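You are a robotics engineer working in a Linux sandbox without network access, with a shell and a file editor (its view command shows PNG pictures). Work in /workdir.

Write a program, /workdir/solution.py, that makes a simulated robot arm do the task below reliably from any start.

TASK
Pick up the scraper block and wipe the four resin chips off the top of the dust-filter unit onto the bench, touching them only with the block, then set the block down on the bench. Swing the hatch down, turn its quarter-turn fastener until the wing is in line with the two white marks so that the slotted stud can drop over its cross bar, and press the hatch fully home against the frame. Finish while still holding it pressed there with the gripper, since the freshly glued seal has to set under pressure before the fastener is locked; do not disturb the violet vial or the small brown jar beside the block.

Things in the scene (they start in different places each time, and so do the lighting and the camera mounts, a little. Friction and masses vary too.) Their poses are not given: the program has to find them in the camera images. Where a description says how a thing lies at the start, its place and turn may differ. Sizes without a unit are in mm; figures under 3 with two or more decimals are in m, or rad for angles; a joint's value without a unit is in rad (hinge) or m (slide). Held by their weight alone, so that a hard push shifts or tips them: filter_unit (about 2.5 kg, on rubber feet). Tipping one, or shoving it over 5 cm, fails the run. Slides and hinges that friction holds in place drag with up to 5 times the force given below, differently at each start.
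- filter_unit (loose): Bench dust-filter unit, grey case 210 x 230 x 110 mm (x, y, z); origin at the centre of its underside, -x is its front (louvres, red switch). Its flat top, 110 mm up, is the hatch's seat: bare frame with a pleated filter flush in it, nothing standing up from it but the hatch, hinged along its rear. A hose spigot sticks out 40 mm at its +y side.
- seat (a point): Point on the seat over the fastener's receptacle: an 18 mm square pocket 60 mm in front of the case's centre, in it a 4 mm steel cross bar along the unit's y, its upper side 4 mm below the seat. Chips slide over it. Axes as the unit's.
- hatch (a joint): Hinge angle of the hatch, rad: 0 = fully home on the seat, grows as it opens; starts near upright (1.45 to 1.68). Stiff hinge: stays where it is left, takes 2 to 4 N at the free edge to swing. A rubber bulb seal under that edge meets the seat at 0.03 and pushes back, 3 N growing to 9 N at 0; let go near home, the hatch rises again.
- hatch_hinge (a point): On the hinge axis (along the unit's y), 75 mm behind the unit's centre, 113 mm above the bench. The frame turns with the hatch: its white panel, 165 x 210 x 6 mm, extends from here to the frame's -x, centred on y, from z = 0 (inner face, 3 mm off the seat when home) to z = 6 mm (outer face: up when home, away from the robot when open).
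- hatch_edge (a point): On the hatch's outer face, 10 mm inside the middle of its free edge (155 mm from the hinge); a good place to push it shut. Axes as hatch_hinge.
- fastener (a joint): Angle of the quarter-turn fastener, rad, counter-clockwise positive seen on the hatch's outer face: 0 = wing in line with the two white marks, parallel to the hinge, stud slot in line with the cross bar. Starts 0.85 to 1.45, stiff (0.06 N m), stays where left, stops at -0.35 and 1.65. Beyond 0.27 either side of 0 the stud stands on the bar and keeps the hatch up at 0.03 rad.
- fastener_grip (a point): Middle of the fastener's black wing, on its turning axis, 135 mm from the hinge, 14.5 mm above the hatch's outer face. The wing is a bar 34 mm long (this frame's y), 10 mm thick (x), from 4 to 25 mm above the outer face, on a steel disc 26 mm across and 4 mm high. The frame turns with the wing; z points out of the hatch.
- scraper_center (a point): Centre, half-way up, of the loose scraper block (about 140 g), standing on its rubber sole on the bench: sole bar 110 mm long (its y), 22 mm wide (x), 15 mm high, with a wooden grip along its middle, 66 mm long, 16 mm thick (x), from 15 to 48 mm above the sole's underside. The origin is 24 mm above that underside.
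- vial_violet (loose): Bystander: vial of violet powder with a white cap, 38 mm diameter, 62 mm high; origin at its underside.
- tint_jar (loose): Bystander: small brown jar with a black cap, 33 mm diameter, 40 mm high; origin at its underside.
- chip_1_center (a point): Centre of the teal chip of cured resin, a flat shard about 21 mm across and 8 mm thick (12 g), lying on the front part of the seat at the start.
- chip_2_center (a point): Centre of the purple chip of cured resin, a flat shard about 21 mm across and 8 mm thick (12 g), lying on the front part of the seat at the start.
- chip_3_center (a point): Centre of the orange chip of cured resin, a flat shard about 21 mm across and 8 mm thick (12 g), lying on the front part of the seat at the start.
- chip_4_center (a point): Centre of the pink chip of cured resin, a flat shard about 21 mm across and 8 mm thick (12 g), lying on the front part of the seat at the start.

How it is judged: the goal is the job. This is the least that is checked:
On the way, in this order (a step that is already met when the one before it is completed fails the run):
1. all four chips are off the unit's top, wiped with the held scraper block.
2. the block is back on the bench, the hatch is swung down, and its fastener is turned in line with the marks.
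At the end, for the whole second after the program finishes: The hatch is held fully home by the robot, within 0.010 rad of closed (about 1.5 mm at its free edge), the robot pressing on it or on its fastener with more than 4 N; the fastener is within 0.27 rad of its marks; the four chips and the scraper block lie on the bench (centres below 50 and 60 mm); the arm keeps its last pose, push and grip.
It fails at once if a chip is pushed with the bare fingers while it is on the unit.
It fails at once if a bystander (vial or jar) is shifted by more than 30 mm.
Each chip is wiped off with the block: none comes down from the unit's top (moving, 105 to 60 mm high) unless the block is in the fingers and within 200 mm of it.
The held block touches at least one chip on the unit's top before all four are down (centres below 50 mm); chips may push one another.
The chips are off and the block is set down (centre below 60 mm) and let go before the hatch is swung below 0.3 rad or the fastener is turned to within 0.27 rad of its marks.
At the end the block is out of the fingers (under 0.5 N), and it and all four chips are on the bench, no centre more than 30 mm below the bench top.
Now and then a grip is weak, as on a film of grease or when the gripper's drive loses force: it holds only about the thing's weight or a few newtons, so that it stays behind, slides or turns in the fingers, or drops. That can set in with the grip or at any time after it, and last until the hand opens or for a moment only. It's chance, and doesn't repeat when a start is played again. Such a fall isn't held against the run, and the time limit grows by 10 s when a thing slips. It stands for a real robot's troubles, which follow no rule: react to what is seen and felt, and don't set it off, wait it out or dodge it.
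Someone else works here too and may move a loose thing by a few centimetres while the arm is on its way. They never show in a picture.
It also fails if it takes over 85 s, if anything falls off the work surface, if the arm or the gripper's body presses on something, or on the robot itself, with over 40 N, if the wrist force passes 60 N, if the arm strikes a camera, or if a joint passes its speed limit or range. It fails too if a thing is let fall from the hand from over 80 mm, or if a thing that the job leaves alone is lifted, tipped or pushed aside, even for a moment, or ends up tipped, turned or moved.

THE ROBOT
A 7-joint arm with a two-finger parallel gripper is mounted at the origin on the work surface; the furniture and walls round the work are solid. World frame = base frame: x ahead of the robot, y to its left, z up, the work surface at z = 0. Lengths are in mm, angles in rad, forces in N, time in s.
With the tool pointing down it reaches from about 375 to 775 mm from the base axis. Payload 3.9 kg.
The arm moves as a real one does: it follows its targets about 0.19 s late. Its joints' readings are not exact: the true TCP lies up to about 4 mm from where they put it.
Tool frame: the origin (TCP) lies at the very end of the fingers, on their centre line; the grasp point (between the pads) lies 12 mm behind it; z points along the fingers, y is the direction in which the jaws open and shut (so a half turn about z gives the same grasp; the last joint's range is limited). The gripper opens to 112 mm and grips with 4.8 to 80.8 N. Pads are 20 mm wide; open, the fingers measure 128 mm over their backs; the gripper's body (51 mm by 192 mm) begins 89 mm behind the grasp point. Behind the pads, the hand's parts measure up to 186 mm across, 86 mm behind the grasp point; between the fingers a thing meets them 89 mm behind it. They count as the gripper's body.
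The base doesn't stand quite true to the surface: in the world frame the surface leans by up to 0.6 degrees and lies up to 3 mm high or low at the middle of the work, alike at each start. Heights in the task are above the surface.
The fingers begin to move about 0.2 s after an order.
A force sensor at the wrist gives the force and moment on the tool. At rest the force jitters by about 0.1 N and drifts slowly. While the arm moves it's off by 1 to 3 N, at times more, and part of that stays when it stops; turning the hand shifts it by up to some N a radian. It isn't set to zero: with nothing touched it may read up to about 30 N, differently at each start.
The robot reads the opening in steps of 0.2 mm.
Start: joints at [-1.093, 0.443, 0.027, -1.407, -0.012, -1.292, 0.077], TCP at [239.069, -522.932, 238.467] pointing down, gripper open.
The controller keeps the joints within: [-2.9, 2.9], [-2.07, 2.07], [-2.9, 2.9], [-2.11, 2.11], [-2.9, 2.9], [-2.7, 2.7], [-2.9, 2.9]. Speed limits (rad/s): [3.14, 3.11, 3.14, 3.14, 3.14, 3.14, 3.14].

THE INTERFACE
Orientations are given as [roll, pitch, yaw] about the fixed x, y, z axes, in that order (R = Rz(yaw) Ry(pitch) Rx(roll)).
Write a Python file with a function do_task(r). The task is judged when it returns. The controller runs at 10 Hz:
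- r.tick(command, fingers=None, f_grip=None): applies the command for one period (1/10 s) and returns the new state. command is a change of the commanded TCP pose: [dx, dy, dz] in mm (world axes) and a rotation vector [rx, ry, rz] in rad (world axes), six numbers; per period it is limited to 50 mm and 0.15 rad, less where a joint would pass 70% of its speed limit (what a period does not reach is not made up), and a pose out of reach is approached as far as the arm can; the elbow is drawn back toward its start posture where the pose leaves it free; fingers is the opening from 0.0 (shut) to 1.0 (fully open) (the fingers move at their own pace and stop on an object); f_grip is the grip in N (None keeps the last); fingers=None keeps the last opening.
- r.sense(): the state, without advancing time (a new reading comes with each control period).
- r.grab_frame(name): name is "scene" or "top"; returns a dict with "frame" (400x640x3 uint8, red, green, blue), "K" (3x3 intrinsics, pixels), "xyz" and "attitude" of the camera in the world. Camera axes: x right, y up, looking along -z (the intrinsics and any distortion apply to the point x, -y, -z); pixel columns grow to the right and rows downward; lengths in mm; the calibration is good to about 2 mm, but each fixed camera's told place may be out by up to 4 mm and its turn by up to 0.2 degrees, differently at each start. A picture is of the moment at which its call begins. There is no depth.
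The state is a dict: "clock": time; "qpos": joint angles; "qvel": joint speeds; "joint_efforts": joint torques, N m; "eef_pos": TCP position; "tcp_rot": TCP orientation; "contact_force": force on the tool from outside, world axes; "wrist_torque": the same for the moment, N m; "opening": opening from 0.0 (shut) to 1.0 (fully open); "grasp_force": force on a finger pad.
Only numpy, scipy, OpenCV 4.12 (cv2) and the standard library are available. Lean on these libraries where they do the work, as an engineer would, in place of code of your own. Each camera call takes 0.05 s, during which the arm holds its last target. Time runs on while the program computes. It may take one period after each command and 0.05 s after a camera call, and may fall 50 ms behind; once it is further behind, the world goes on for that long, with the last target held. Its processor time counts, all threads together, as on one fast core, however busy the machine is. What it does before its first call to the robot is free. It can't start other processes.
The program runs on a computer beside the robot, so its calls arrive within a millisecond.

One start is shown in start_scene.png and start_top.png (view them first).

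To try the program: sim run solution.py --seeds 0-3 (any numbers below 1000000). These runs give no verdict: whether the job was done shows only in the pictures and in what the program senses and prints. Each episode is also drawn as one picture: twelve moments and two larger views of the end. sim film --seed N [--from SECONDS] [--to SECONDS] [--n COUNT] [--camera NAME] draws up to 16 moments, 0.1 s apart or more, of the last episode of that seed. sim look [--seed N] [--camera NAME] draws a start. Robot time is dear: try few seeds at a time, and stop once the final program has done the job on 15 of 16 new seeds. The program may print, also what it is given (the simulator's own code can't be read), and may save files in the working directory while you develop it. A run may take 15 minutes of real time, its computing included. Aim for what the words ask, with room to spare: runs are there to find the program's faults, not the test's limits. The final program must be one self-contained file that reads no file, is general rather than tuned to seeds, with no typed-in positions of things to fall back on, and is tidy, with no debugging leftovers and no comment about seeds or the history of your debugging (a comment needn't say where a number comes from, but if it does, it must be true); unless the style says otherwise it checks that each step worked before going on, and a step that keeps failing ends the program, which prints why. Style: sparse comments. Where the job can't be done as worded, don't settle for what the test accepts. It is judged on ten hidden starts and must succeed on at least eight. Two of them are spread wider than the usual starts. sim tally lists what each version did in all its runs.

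View /workdir/start_scene.png

View /workdir/start_top.png

```bash
cd /workdir; ls -la; sim --help; sim run --help; sim look --help; sim film --help; nproc; python3 -c "import cv2,scipy,numpy;print(cv2.__version__,scipy.__version__,numpy.__version__)"
```

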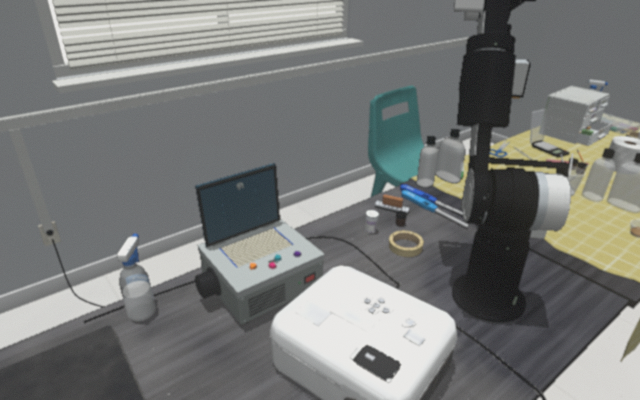

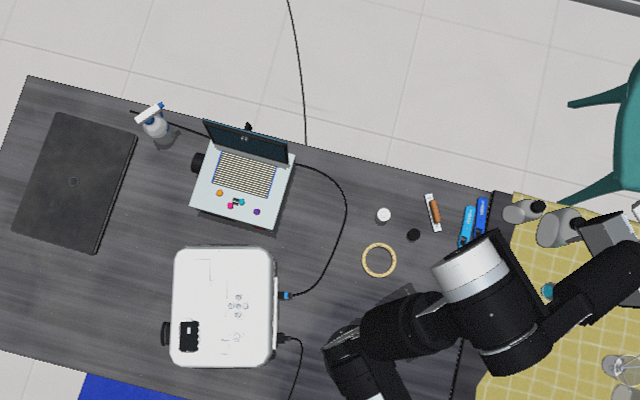

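```text
total 784
drwxr-xr-x  3 agent agent   4096 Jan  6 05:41 .
drwxr-xr-x 23 root  root    4096 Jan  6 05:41 ..
drwxr-xr-x  2 agent agent   4096 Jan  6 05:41 pics
-rw-r--r--  1 agent agent 371130 Jan  1  1970 start_scene.png
-rw-r--r--  1 agent agent 415952 Jan  1  1970 start_top.png
usage: sim [-h] {run,look,film,tally} ...

positional arguments:
  {run,look,film,tally}

options:
  -h, --help            show this help message and exit
usage: sim run [-h] [--seeds SEEDS] [--film] program

positional arguments:
  program

options:
  -h, --help     show this help message and exit
  --seeds SEEDS
  --film
usage: sim look [-h] [--seed SEED] [--camera CAMERA]

options:
  -h, --help       show this help message and exit
  --seed SEED
  --camera CAMERA
usage: sim film [-h] [--seed SEED] [--from START] [--to STOP] [--n N]
                [--camera CAMERA]

options:
  -h, --help       show this help message and exit
  --seed SEED
  --from START
  --to STOP
  --n N
  --camera CAMERA
4
4.12.0 1.16.1 2.3.5
```

```bash
cd /workdir; mkdir -p d; cat > probe.py <<'E'
import numpy as np, pickle, os, time
def do_task(r):
    s=r.sense()
    out={'s':s}
    for n in ('scene','top'):
        out[n]=[r.grab_frame(n) for i in range(3)]
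        f=out[n][0]
        print(n,{k:(np.round(v,4).tolist() if k!='frame' else v.shape) for k,v in f.items()})
    print(s)
    k=len([f for f in os.listdir('d') if f.startswith('st')])
    pickle.dump(out,open('d/st%d.pkl'%k,'wb'))
E
time sim run probe.py --seeds 0-1; ls d pics
```

```text
seed 0: ran (1.6 s)
  peaks (forces smoothed over 0.04 s; joint_speed as a share of its limit): {'wrist_N': 0.02, 'joint_speed': 0.0}
  printed:
    scene {'frame': (400, 640, 3), 'K': [[450.5533, 0.0, 320.2949], [0.0, 450.5533, 197.1973], [0.0, 0.0, 1.0]], 'xyz': [-166.7122, 903.1871, 754.3161], 'attitude': [1.0368, 0.0258, -2.5448]}
    top {'frame': (400, 640, 3), 'K': [[522.1517, 0.0, 321.9754], [0.0, 522.1517, 197.3003], [0.0, 0.0, 1.0]], 'xyz': [232.4213, 117.6525, 1469.2099], 'attitude': [0.156, 0.0007, -1.5668]}
    {'clock': 0.0, 'qpos': array([-1.0931152 ,  0.44351536,  0.02752276, -1.40801978, -0.01209954,
           -1.29164813,  0.07703583]), 'qvel': array([-3.32954800e-03, -1.31289548e-03, -2.66466887e-03, -9.03394732e-05,
            1.16581501e-03,  5.19816308e-03,  4.34918203e-04]), 'joint_efforts': array([-1.31065672e-01, -3.28182762e+01, -1.53231024e+00,  1.29967174e+01,
           -7.28462527e-01, -5.00497925e-03,  1.89879087e-02]), 'eef_pos': array([ 238.97873964, -522.57163326,  237.83654149]), 'tcp_rot': array([-3.14151987e+00,  1.43356783e-03, -1.14193920e+00]), 'contact_force': array([  3.54924682,   6.67104997, -11.16440129]), 'wrist_torque': array([ 0.21007113, -0.01653916,  0.05512164]), 'grasp_force': 0.0, 'opening': 1.0000089206066012}
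seed 1: ran (1.6 s)
  peaks (forces smoothed over 0.04 s; joint_speed as a share of its limit): {'wrist_N': 0.02, 'joint_speed': 0.0}
  printed:
    scene {'frame': (400, 640, 3), 'K': [[450.5533, 0.0, 320.2949], [0.0, 450.5533, 197.1973], [0.0, 0.0, 1.0]], 'xyz': [-151.4149, 920.9741, 758.9817], 'attitude': [1.033, 0.0073, -2.504]}
    top {'frame': (400, 640, 3), 'K': [[522.1517, 0.0, 321.9754], [0.0, 522.1517, 197.3003], [0.0, 0.0, 1.0]], 'xyz': [234.6765, 106.2156, 1466.2843], 'attitude': [0.1313, -0.0025, -1.59]}
    {'clock': 0.0, 'qpos': array([-1.09309226,  0.44353638,  0.02749078, -1.40804261, -0.01209306,
           -1.29158746,  0.07699049]), 'qvel': array([-0.00285418, -0.00010563,  0.00353743,  0.00272192,  0.00157387,
            0.00273063,  0.00136625]), 'joint_efforts': array([-1.28288101e-01, -3.27976085e+01, -1.52237449e+00,  1.30213200e+01,
           -7.10051940e-01,  2.93289268e-03,  1.86643070e-02]), 'eef_pos': array([ 238.9810214 , -522.57892058,  237.81711319]), 'tcp_rot': array([-3.14152535e+00,  1.41664831e-03, -1.14190137e+00]), 'contact_force': array([ 0.95182212, -6.46708407, -2.88178901]), 'wrist_torque': array([ 0.01757976, -0.00651974,  0.00462976]), 'grasp_force': 0.0, 'opening': 1.0000089206066012}
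2 run
d:
st0.pkl
st1.pkl

pics:

real	0m6.834s
user	0m0.030s
sys	0m0.008s
```

```bash
cd /workdir; sim run probe.py --seeds 2-11 | grep -E "scene|top" | cut -c100-; cat > v.py <<'E'
import pickle,cv2,numpy as np
for n in ('top','scene'):
    ims=[pickle.load(open(f'd/st{i}.pkl','rb'))[n][0]['frame'][...,::-1] for i in range(12)]
    cv2.imwrite(f'all_{n}.png',np.vstack([np.hstack(ims[i:i+3]) for i in range(0,12,3)]))
E
ls d pics; python3 v.py
```

View /workdir/all_top.png

View /workdir/all_scene.png

```text
, 0.0, 1.0]], 'xyz': [-170.7558, 901.2444, 764.878], 'attitude': [1.0299, 0.0008, -2.5137]}
0.0, 1.0]], 'xyz': [219.146, 99.5685, 1492.8706], 'attitude': [0.1506, 0.0097, -1.5996]}
, 0.0, 1.0]], 'xyz': [-161.8612, 912.4565, 769.047], 'attitude': [1.0342, -0.0166, -2.4993]}
0.0, 1.0]], 'xyz': [234.6376, 99.0317, 1488.2364], 'attitude': [0.1385, 0.0085, -1.5833]}
, 0.0, 1.0]], 'xyz': [-155.1774, 923.8434, 778.8489], 'attitude': [1.0233, -0.003, -2.516]}
0.0, 1.0]], 'xyz': [236.4611, 104.7202, 1463.755], 'attitude': [0.1579, -0.0012, -1.6021]}
, 0.0, 1.0]], 'xyz': [-160.7678, 929.5763, 756.5044], 'attitude': [1.0625, 0.0148, -2.5057]}
0.0, 1.0]], 'xyz': [210.1976, 105.1799, 1493.1286], 'attitude': [0.163, 0.002, -1.5892]}
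, 0.0, 1.0]], 'xyz': [-149.5041, 929.2993, 780.059], 'attitude': [1.0375, 0.0226, -2.5323]}
0.0, 1.0]], 'xyz': [218.863, 85.9586, 1492.5551], 'attitude': [0.1477, 0.0054, -1.5479]}
, 0.0, 1.0]], 'xyz': [-180.1041, 908.2096, 752.5181], 'attitude': [1.0672, 0.0148, -2.5063]}
0.0, 1.0]], 'xyz': [236.5062, 116.2094, 1462.5207], 'attitude': [0.1373, -0.0223, -1.5874]}
, 0.0, 1.0]], 'xyz': [-182.7744, 921.3884, 775.8337], 'attitude': [1.0519, -0.0093, -2.482]}
0.0, 1.0]], 'xyz': [209.1321, 112.6173, 1483.0416], 'attitude': [0.1669, -0.0068, -1.5988]}
, 0.0, 1.0]], 'xyz': [-168.954, 934.2725, 755.9262], 'attitude': [1.066, 0.0088, -2.5492]}
0.0, 1.0]], 'xyz': [206.5402, 99.2856, 1489.0781], 'attitude': [0.1661, 0.015, -1.5598]}
, 0.0, 1.0]], 'xyz': [-179.8489, 922.5303, 753.7622], 'attitude': [1.0481, -0.0207, -2.4851]}
0.0, 1.0]], 'xyz': [222.6521, 102.6405, 1496.2094], 'attitude': [0.1491, -0.0084, -1.5995]}
, 0.0, 1.0]], 'xyz': [-179.0858, 926.3234, 776.8051], 'attitude': [1.0283, -0.0169, -2.4927]}
0.0, 1.0]], 'xyz': [212.2612, 103.8309, 1463.3478], 'attitude': [0.1738, 0.0023, -1.5613]}
d:
st0.pkl
st1.pkl
st10.pkl
st11.pkl
st2.pkl
st3.pkl
st4.pkl
st5.pkl
st6.pkl
st7.pkl
st8.pkl
st9.pkl

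pics:
```

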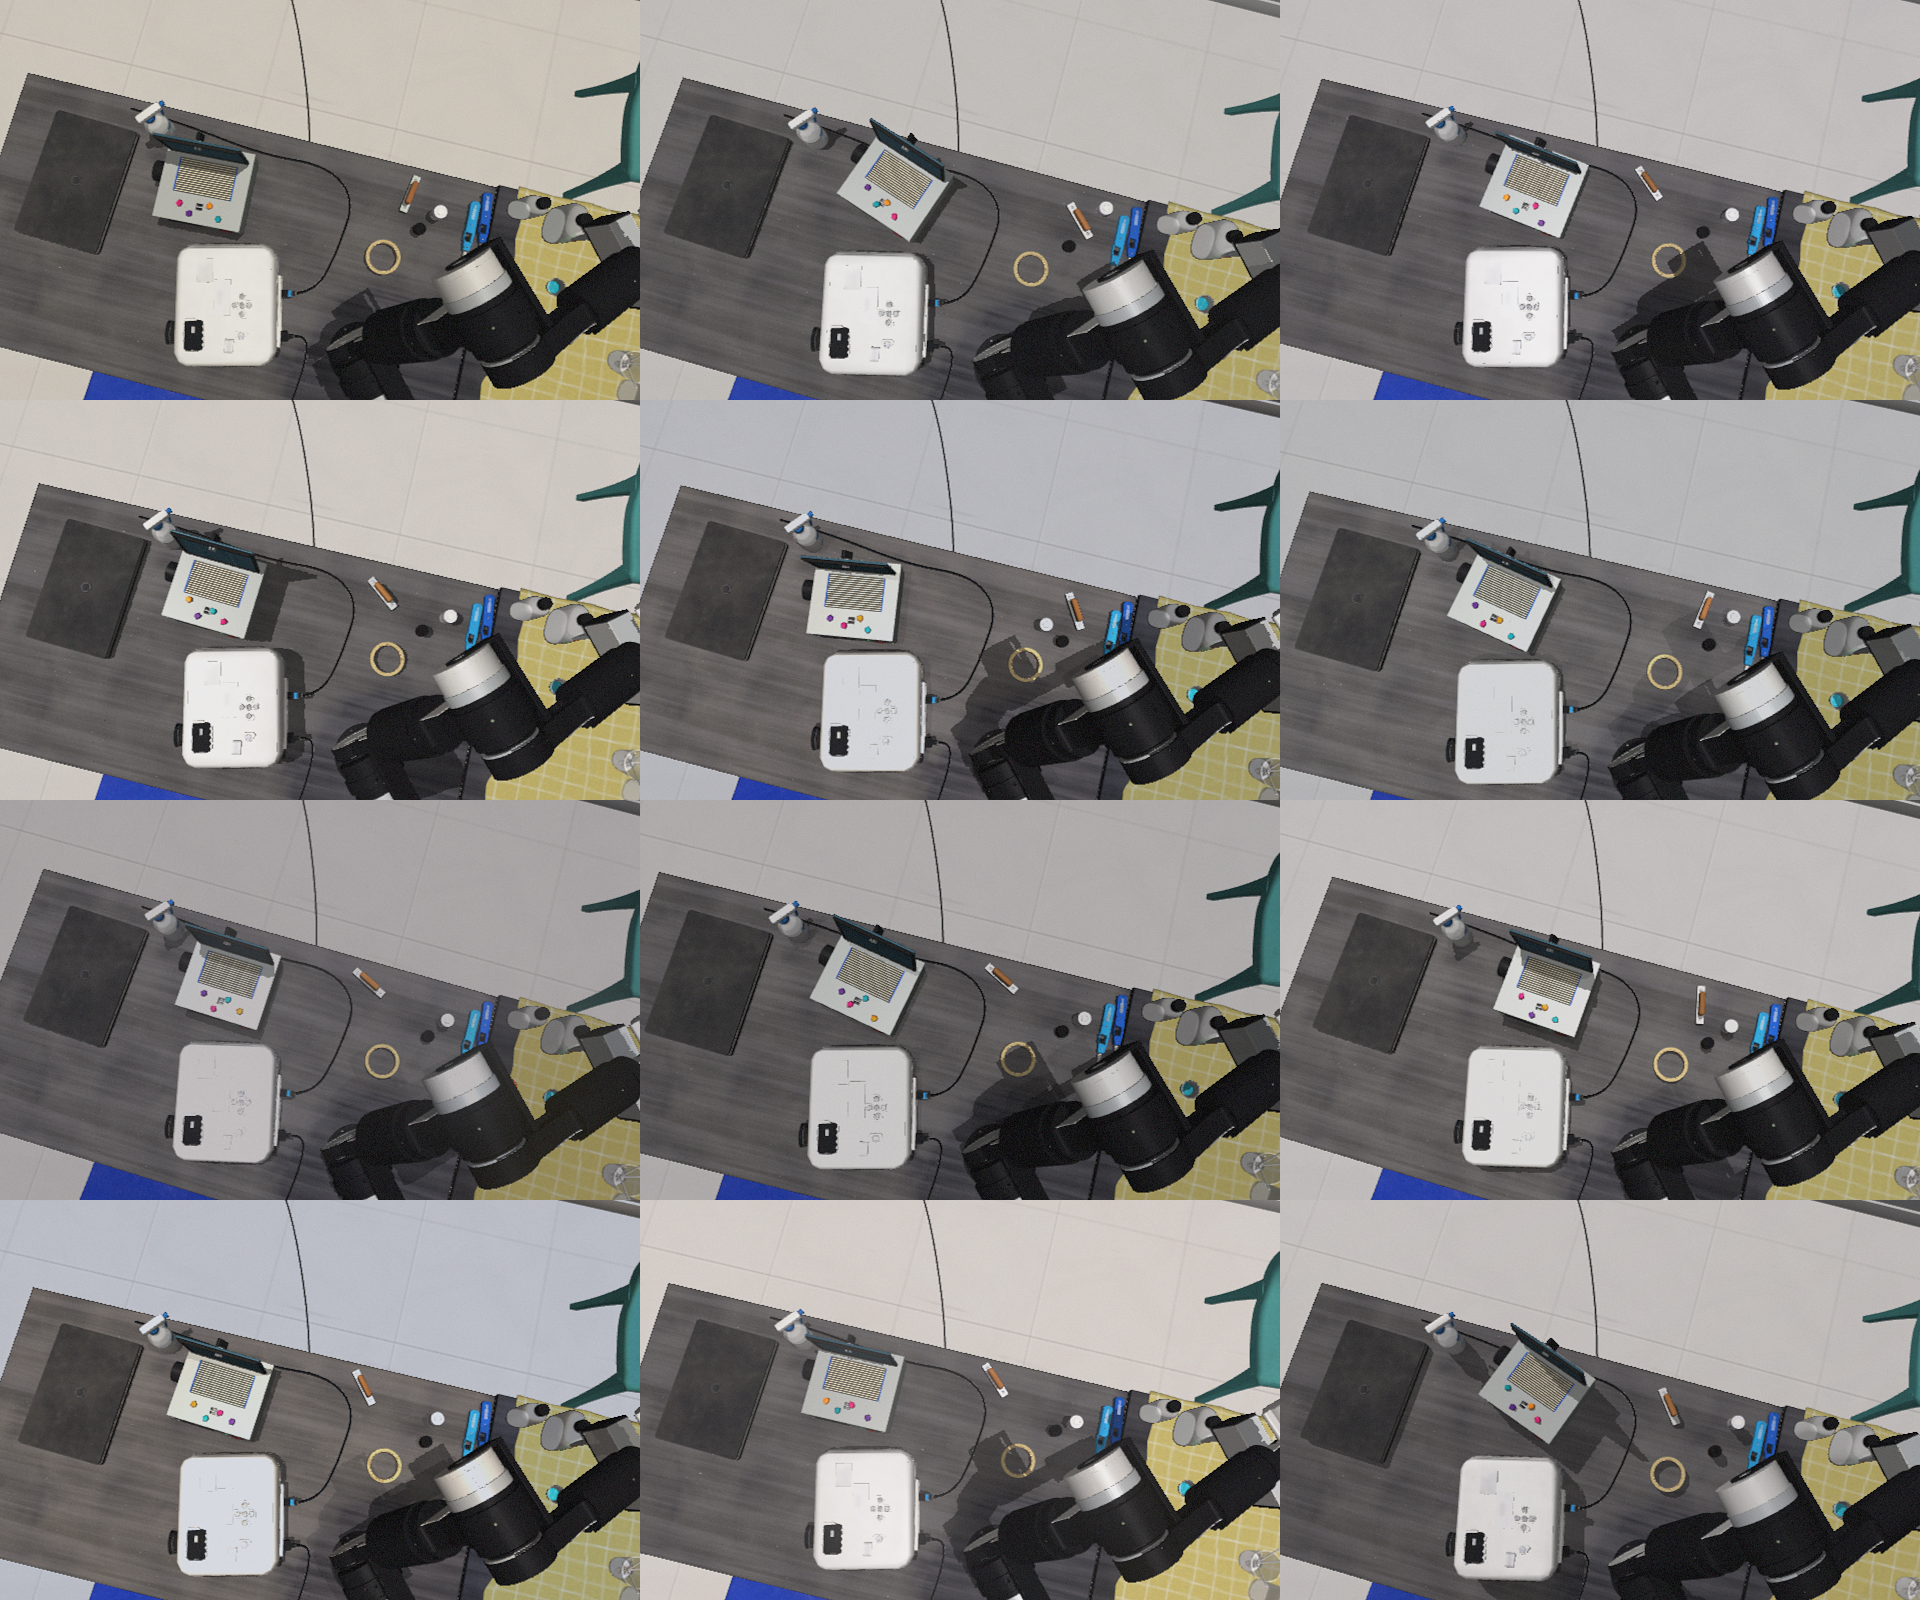

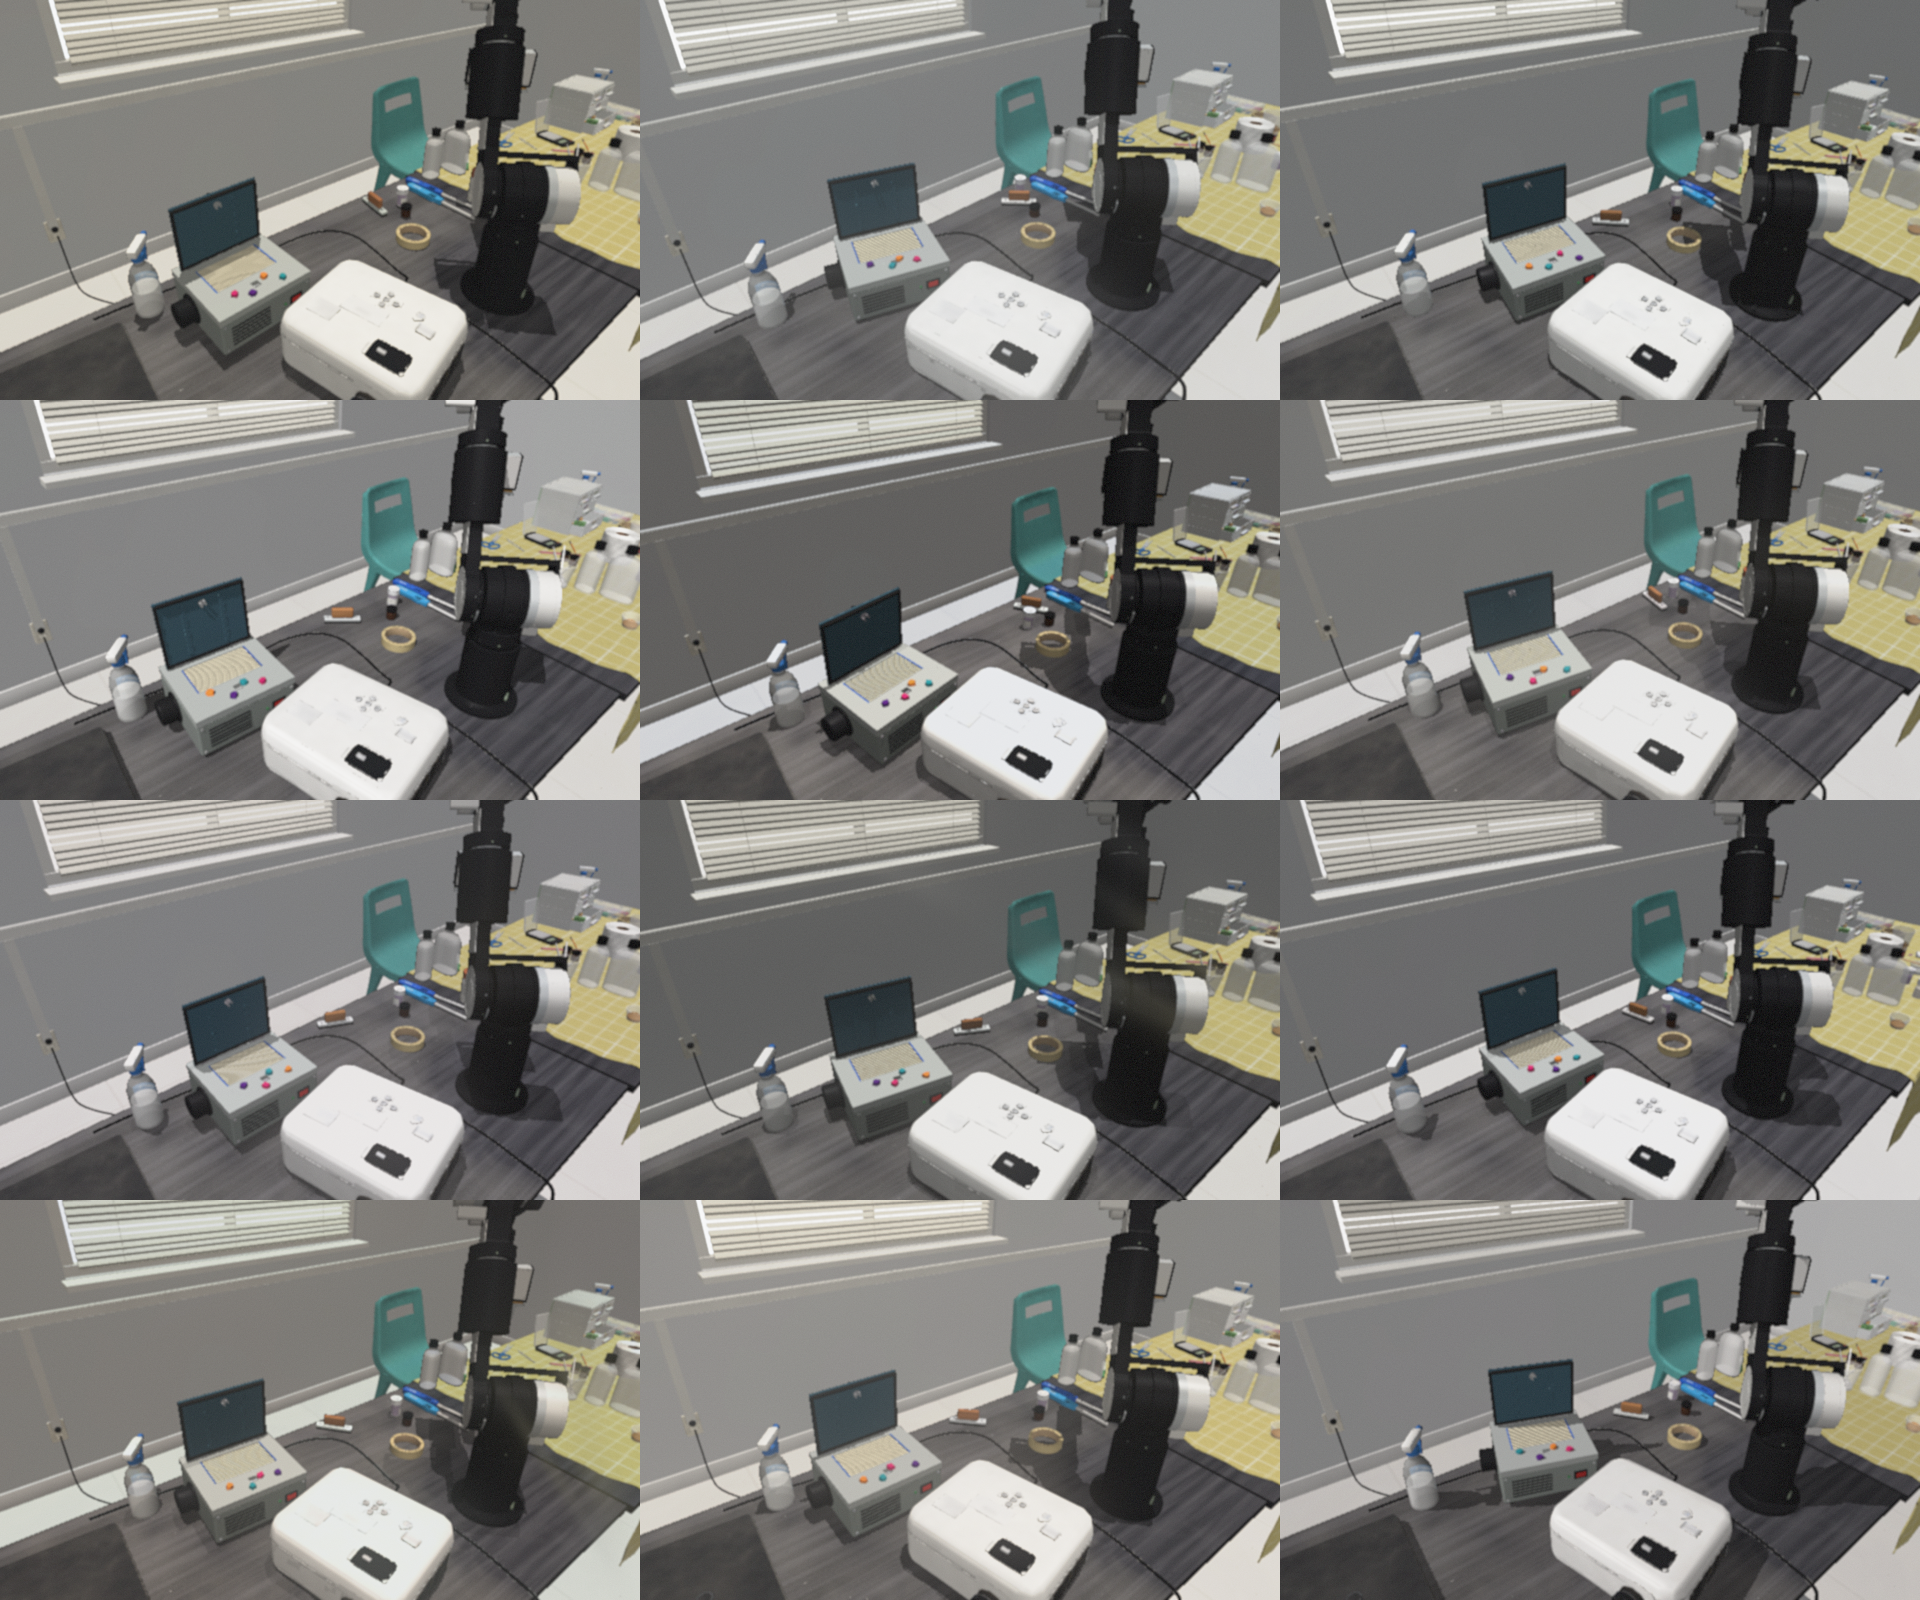

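```bash
cd /workdir; cat > u.py <<'E'
import pickle,cv2,numpy as np
from scipy.spatial.transform import Rotation as Rot
def load(i): return pickle.load(open(f'd/st{i}.pkl','rb'))
def proj(f,P):
    R=Rot.from_euler('xyz',f['attitude']).as_matrix(); K=np.array(f['K'])
    q=(np.asarray(P,float)-f['xyz'])@R
    return np.stack([K[0,0]*q[...,0]/-q[...,2]+K[0,2],K[1,1]*q[...,1]/q[...,2]+K[1,2]],-1)
def back(f,uv,z):
    R=Rot.from_euler('xyz',f['attitude']).as_matrix(); K=np.array(f['K']);uv=np.asarray(uv,float)
    d=np.stack([(uv[...,0]-K[0,2])/K[0,0],-(uv[...,1]-K[1,2])/K[1,1],-np.ones(uv.shape[:-1])],-1)@R.T
    return f['xyz']+d*((z-f['xyz'][2])/d[...,2:])
def rect(f,z,x0,x1,y0,y1,s=1,grid=0):
    X,Y=np.meshgrid(np.arange(x1,x0,-s),np.arange(y1,y0,-s),indexing='ij')
    uv=proj(f,np.stack([X,Y,X*0+z],-1)).astype(np.float32)
    im=cv2.remap(f['frame'][...,::-1].copy(),uv[...,0],uv[...,1],cv2.INTER_CUBIC)
    if grid:
        for x in range(int(np.ceil(x0/grid))*grid,x1,grid):
            r=int((x1-x)/s);im[r,::3]=(0,255,255);cv2.putText(im,str(x),(0,r),0,.45,(0,0,255))
        for y in range(int(np.ceil(y0/grid))*grid,y1,grid):
            r=int((y1-y)/s);im[::3,r]=(0,255,255);cv2.putText(im,str(y),(r,12),0,.45,(0,0,255))
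    return im
E
python3 -c "
from u import *
d=load(0)
cv2.imwrite('a.png',rect(d['top'][0],0,-99,900,-699,900,1,100))
ims=[]
for i in (0,11):
  d=load(i)
  a=d['top'][0]['frame'][90:260,120:460,::-1];b=d['scene'][0]['frame'][150:360,110:450,::-1]
  ims.append(cv2.resize(np.vstack([a,b]),None,fx=3,fy=3,interpolation=cv2.INTER_CUBIC))
cv2.imwrite('b.png',np.hstack(ims))
print((d['top'][0]['frame'].astype(float)-d['top'][1]['frame']).std(),(d['scene'][0]['frame'].astype(float)-d['scene'][1]['frame']).std())
"
```

View /workdir/a.png

View /workdir/b.png

```text
3.322919969914723 2.1572570823959594
```

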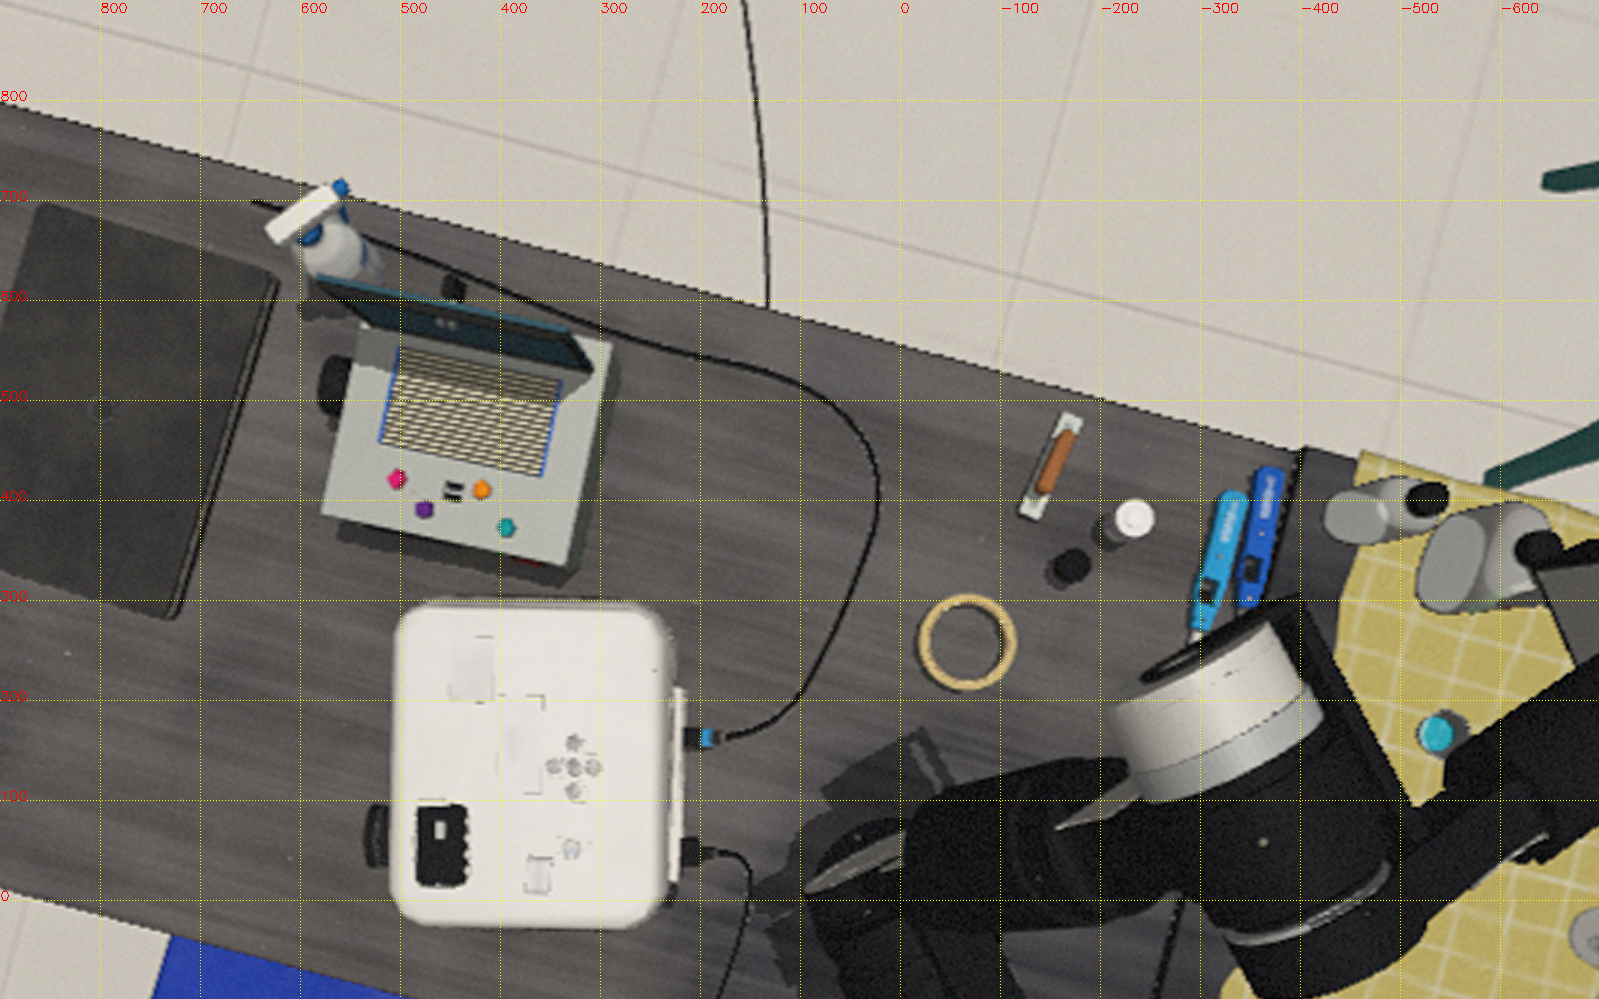

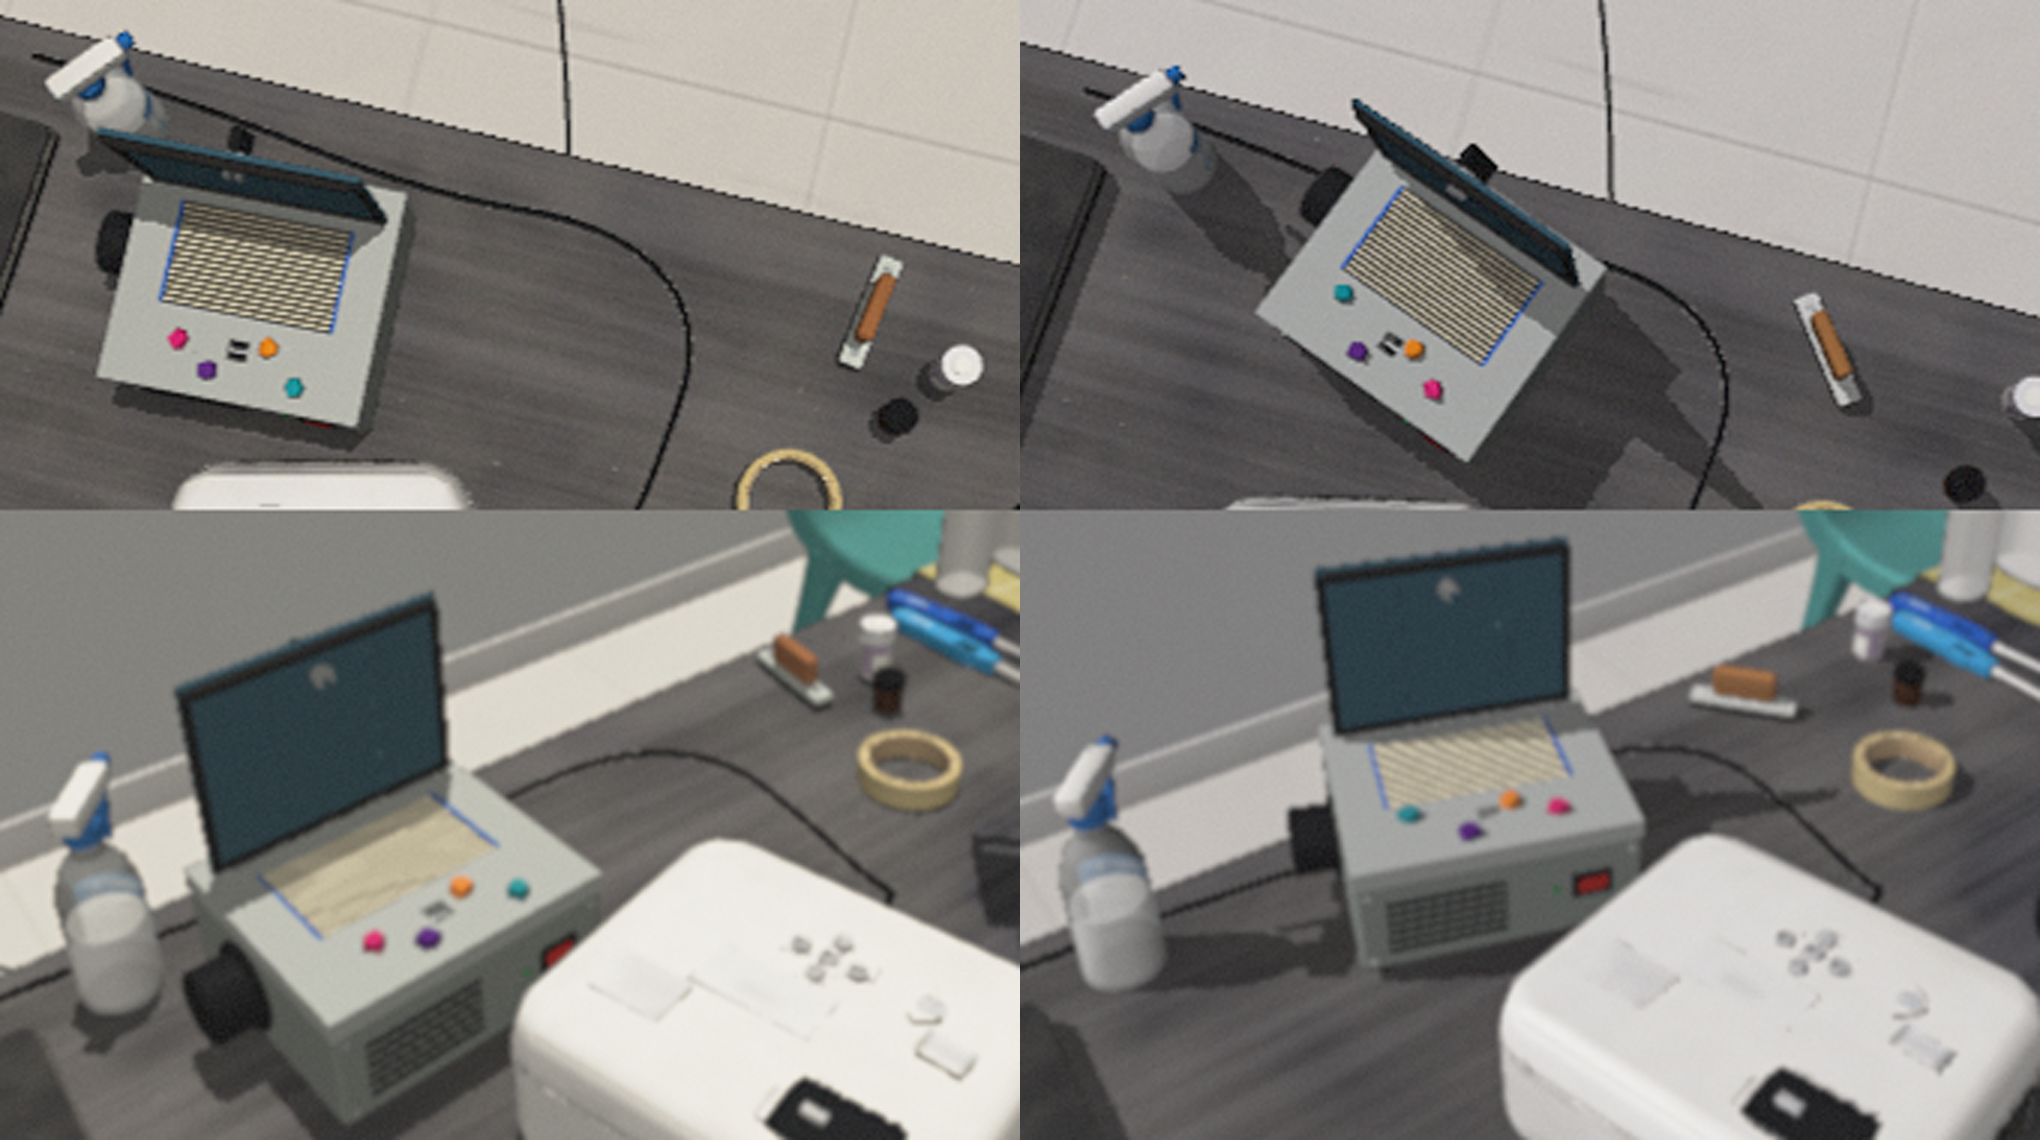

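```bash
cd /workdir; cat > p2.py <<'E'
import numpy as np, pickle
from scipy.spatial.transform import Rotation as Rot
def do_task(r):
    s=r.sense(); p=s['eef_pos'].copy(); R=Rot.from_euler('xyz',s['tcp_rot']); fr=[]; log=[]
    def go(q,yaw,tilt=0,f=None,T=2):
        nonlocal p,R
        R1=Rot.from_euler('xyz',[np.pi,-tilt,yaw]); w=(R1*R.inv()).as_rotvec(); d=np.array(q)-p
        n=int(T*10); u=(1-np.cos(np.linspace(0,np.pi,n+1)))/2
        for du in list(np.diff(u))+[0]*8:
            s=r.tick(np.r_[d*du,w*du],f); p=p+d*du; log.append((p,s))
        R=R1
        print(np.round(s['eef_pos']-p,2),np.round(s['qpos'],2),np.round(s['contact_force'],1),[round(float(np.linalg.norm(a-b['eef_pos'])),1) for a,b in log[-9:]])
        fr.append({n:r.grab_frame(n) for n in ('top','scene')})
    go([430,-145,200],-.38,f=.4)
    go([430,-145,90],-.38,T=1)
    go([400,150,200],-.2)
    go([375,425,170],-.2,f=0)
    go([480,380,330],-.2,.5)
    go([480,380,330],-.2,.8)
    go([375,425,200],1.37+1.2-1.0*0-1.57,0)
    go([450,-50,250],0,0)
    go([450,150,250],0,0)
    go([200,500,250],1,0)
    pickle.dump((fr,log),open('d/p2.pkl','wb'))
E
sed -i 's/go(\[375,425,200\],1.37+1.2-1.0\*0-1.57,0)/go([360,425,330],-.2,0)/' p2.py; sim run p2.py --seeds 0; python3 -c "
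from u import *
fr,log=pickle.load(open('d/p2.pkl','rb'))
ims=[np.hstack([f['top']['frame'][:,100:560],f['scene']['frame'][:,100:560]])[...,::-1] for f in fr]
cv2.imwrite('a.png',np.vstack([np.hstack(ims[i:i+2]) for i in range(0,10,2)]))
print([round(s['opening']*112,1) for p,s in log[:15]])
"
```

View /workdir/a.png

```text
seed 0: ran (29.3 s)
  peaks (forces smoothed over 0.04 s; joint_speed as a share of its limit): {'wrist_N': 1.01, 'joint_speed': 0.32}
  printed:
    [-0.08 -0.55  0.57] [-0.36  0.21  0.15 -1.84 -0.04 -1.09  0.18] [  1.8   6.3 -11.5] [13.2, 5.1, 2.0, 1.7, 1.6, 1.6, 1.1, 0.9, 0.8]
    [-2.17  0.16 -0.38] [-0.26  0.37  0.03 -1.96 -0.01 -0.81  0.15] [  0.9   6.6 -11.4] [12.4, 5.4, 2.4, 1.6, 1.1, 0.8, 1.1, 1.6, 2.2]
    [ 0.33 -0.62  1.05] [ 0.39  0.17  0.07 -1.89 -0.02 -1.08  0.66] [  1.5   6.2 -11.5] [9.5, 3.1, 1.0, 1.7, 2.4, 3.1, 2.7, 1.8, 1.3]
    [ 0.2  -0.42  0.67] [ 0.84  0.46  0.11 -1.56 -0.06 -1.12  1.16] [  1.3   6.2 -11.1] [7.7, 2.3, 1.6, 0.8, 1.5, 1.2, 1.0, 0.9, 0.8]
    [ 0.75 -0.81  2.42] [ 1.07  0.33 -0.12 -1.51 -0.47 -1.13  1.33] [  1.3   5.9 -12.3] [5.3, 2.2, 0.9, 0.8, 1.0, 1.4, 1.9, 2.3, 2.7]
    [ 0.32 -0.61  0.74] [ 1.34  0.34 -0.28 -1.73 -0.83 -1.    1.72] [  2.1   5.9 -12.9] [0.8, 0.7, 0.7, 0.7, 0.8, 0.9, 0.9, 1.0, 1.0]
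    [-0.29  0.64  0.23] [ 0.94  0.38 -0.01 -1.27  0.   -1.5   1.13] [  1.3   6.  -11.2] [3.8, 1.9, 1.1, 0.9, 0.7, 0.5, 0.4, 0.5, 0.7]
    [1.57 0.1  0.05] [ 0.16  0.24 -0.23 -1.68  0.06 -1.22 -0.08] [  0.7   5.7 -10.9] [14.7, 6.4, 3.7, 2.3, 1.2, 0.9, 1.2, 1.2, 1.6]
    [-0.02  0.69  0.58] [ 0.44  0.24 -0.04 -1.67  0.01 -1.23  0.39] [  0.5   5.7 -11.2] [6.0, 2.7, 1.3, 0.9, 0.7, 0.6, 0.7, 0.8, 0.9]
    [ 0.3  -0.41  0.68] [ 1.1   0.33  0.22 -1.54 -0.07 -1.28  0.33] [  0.3   3.2 -11.2] [12.5, 4.2, 1.5, 0.9, 1.8, 1.4, 1.1, 0.9, 0.8]
seed 0 drawn, picture: /workdir/pics/film_13_0.png
1 run
[112.0, 112.0, 104.2, 92.3, 80.0, 67.5, 54.9, 46.2, 45.0, 44.8, 44.8, 44.8, 44.8, 44.8, 44.8]
```

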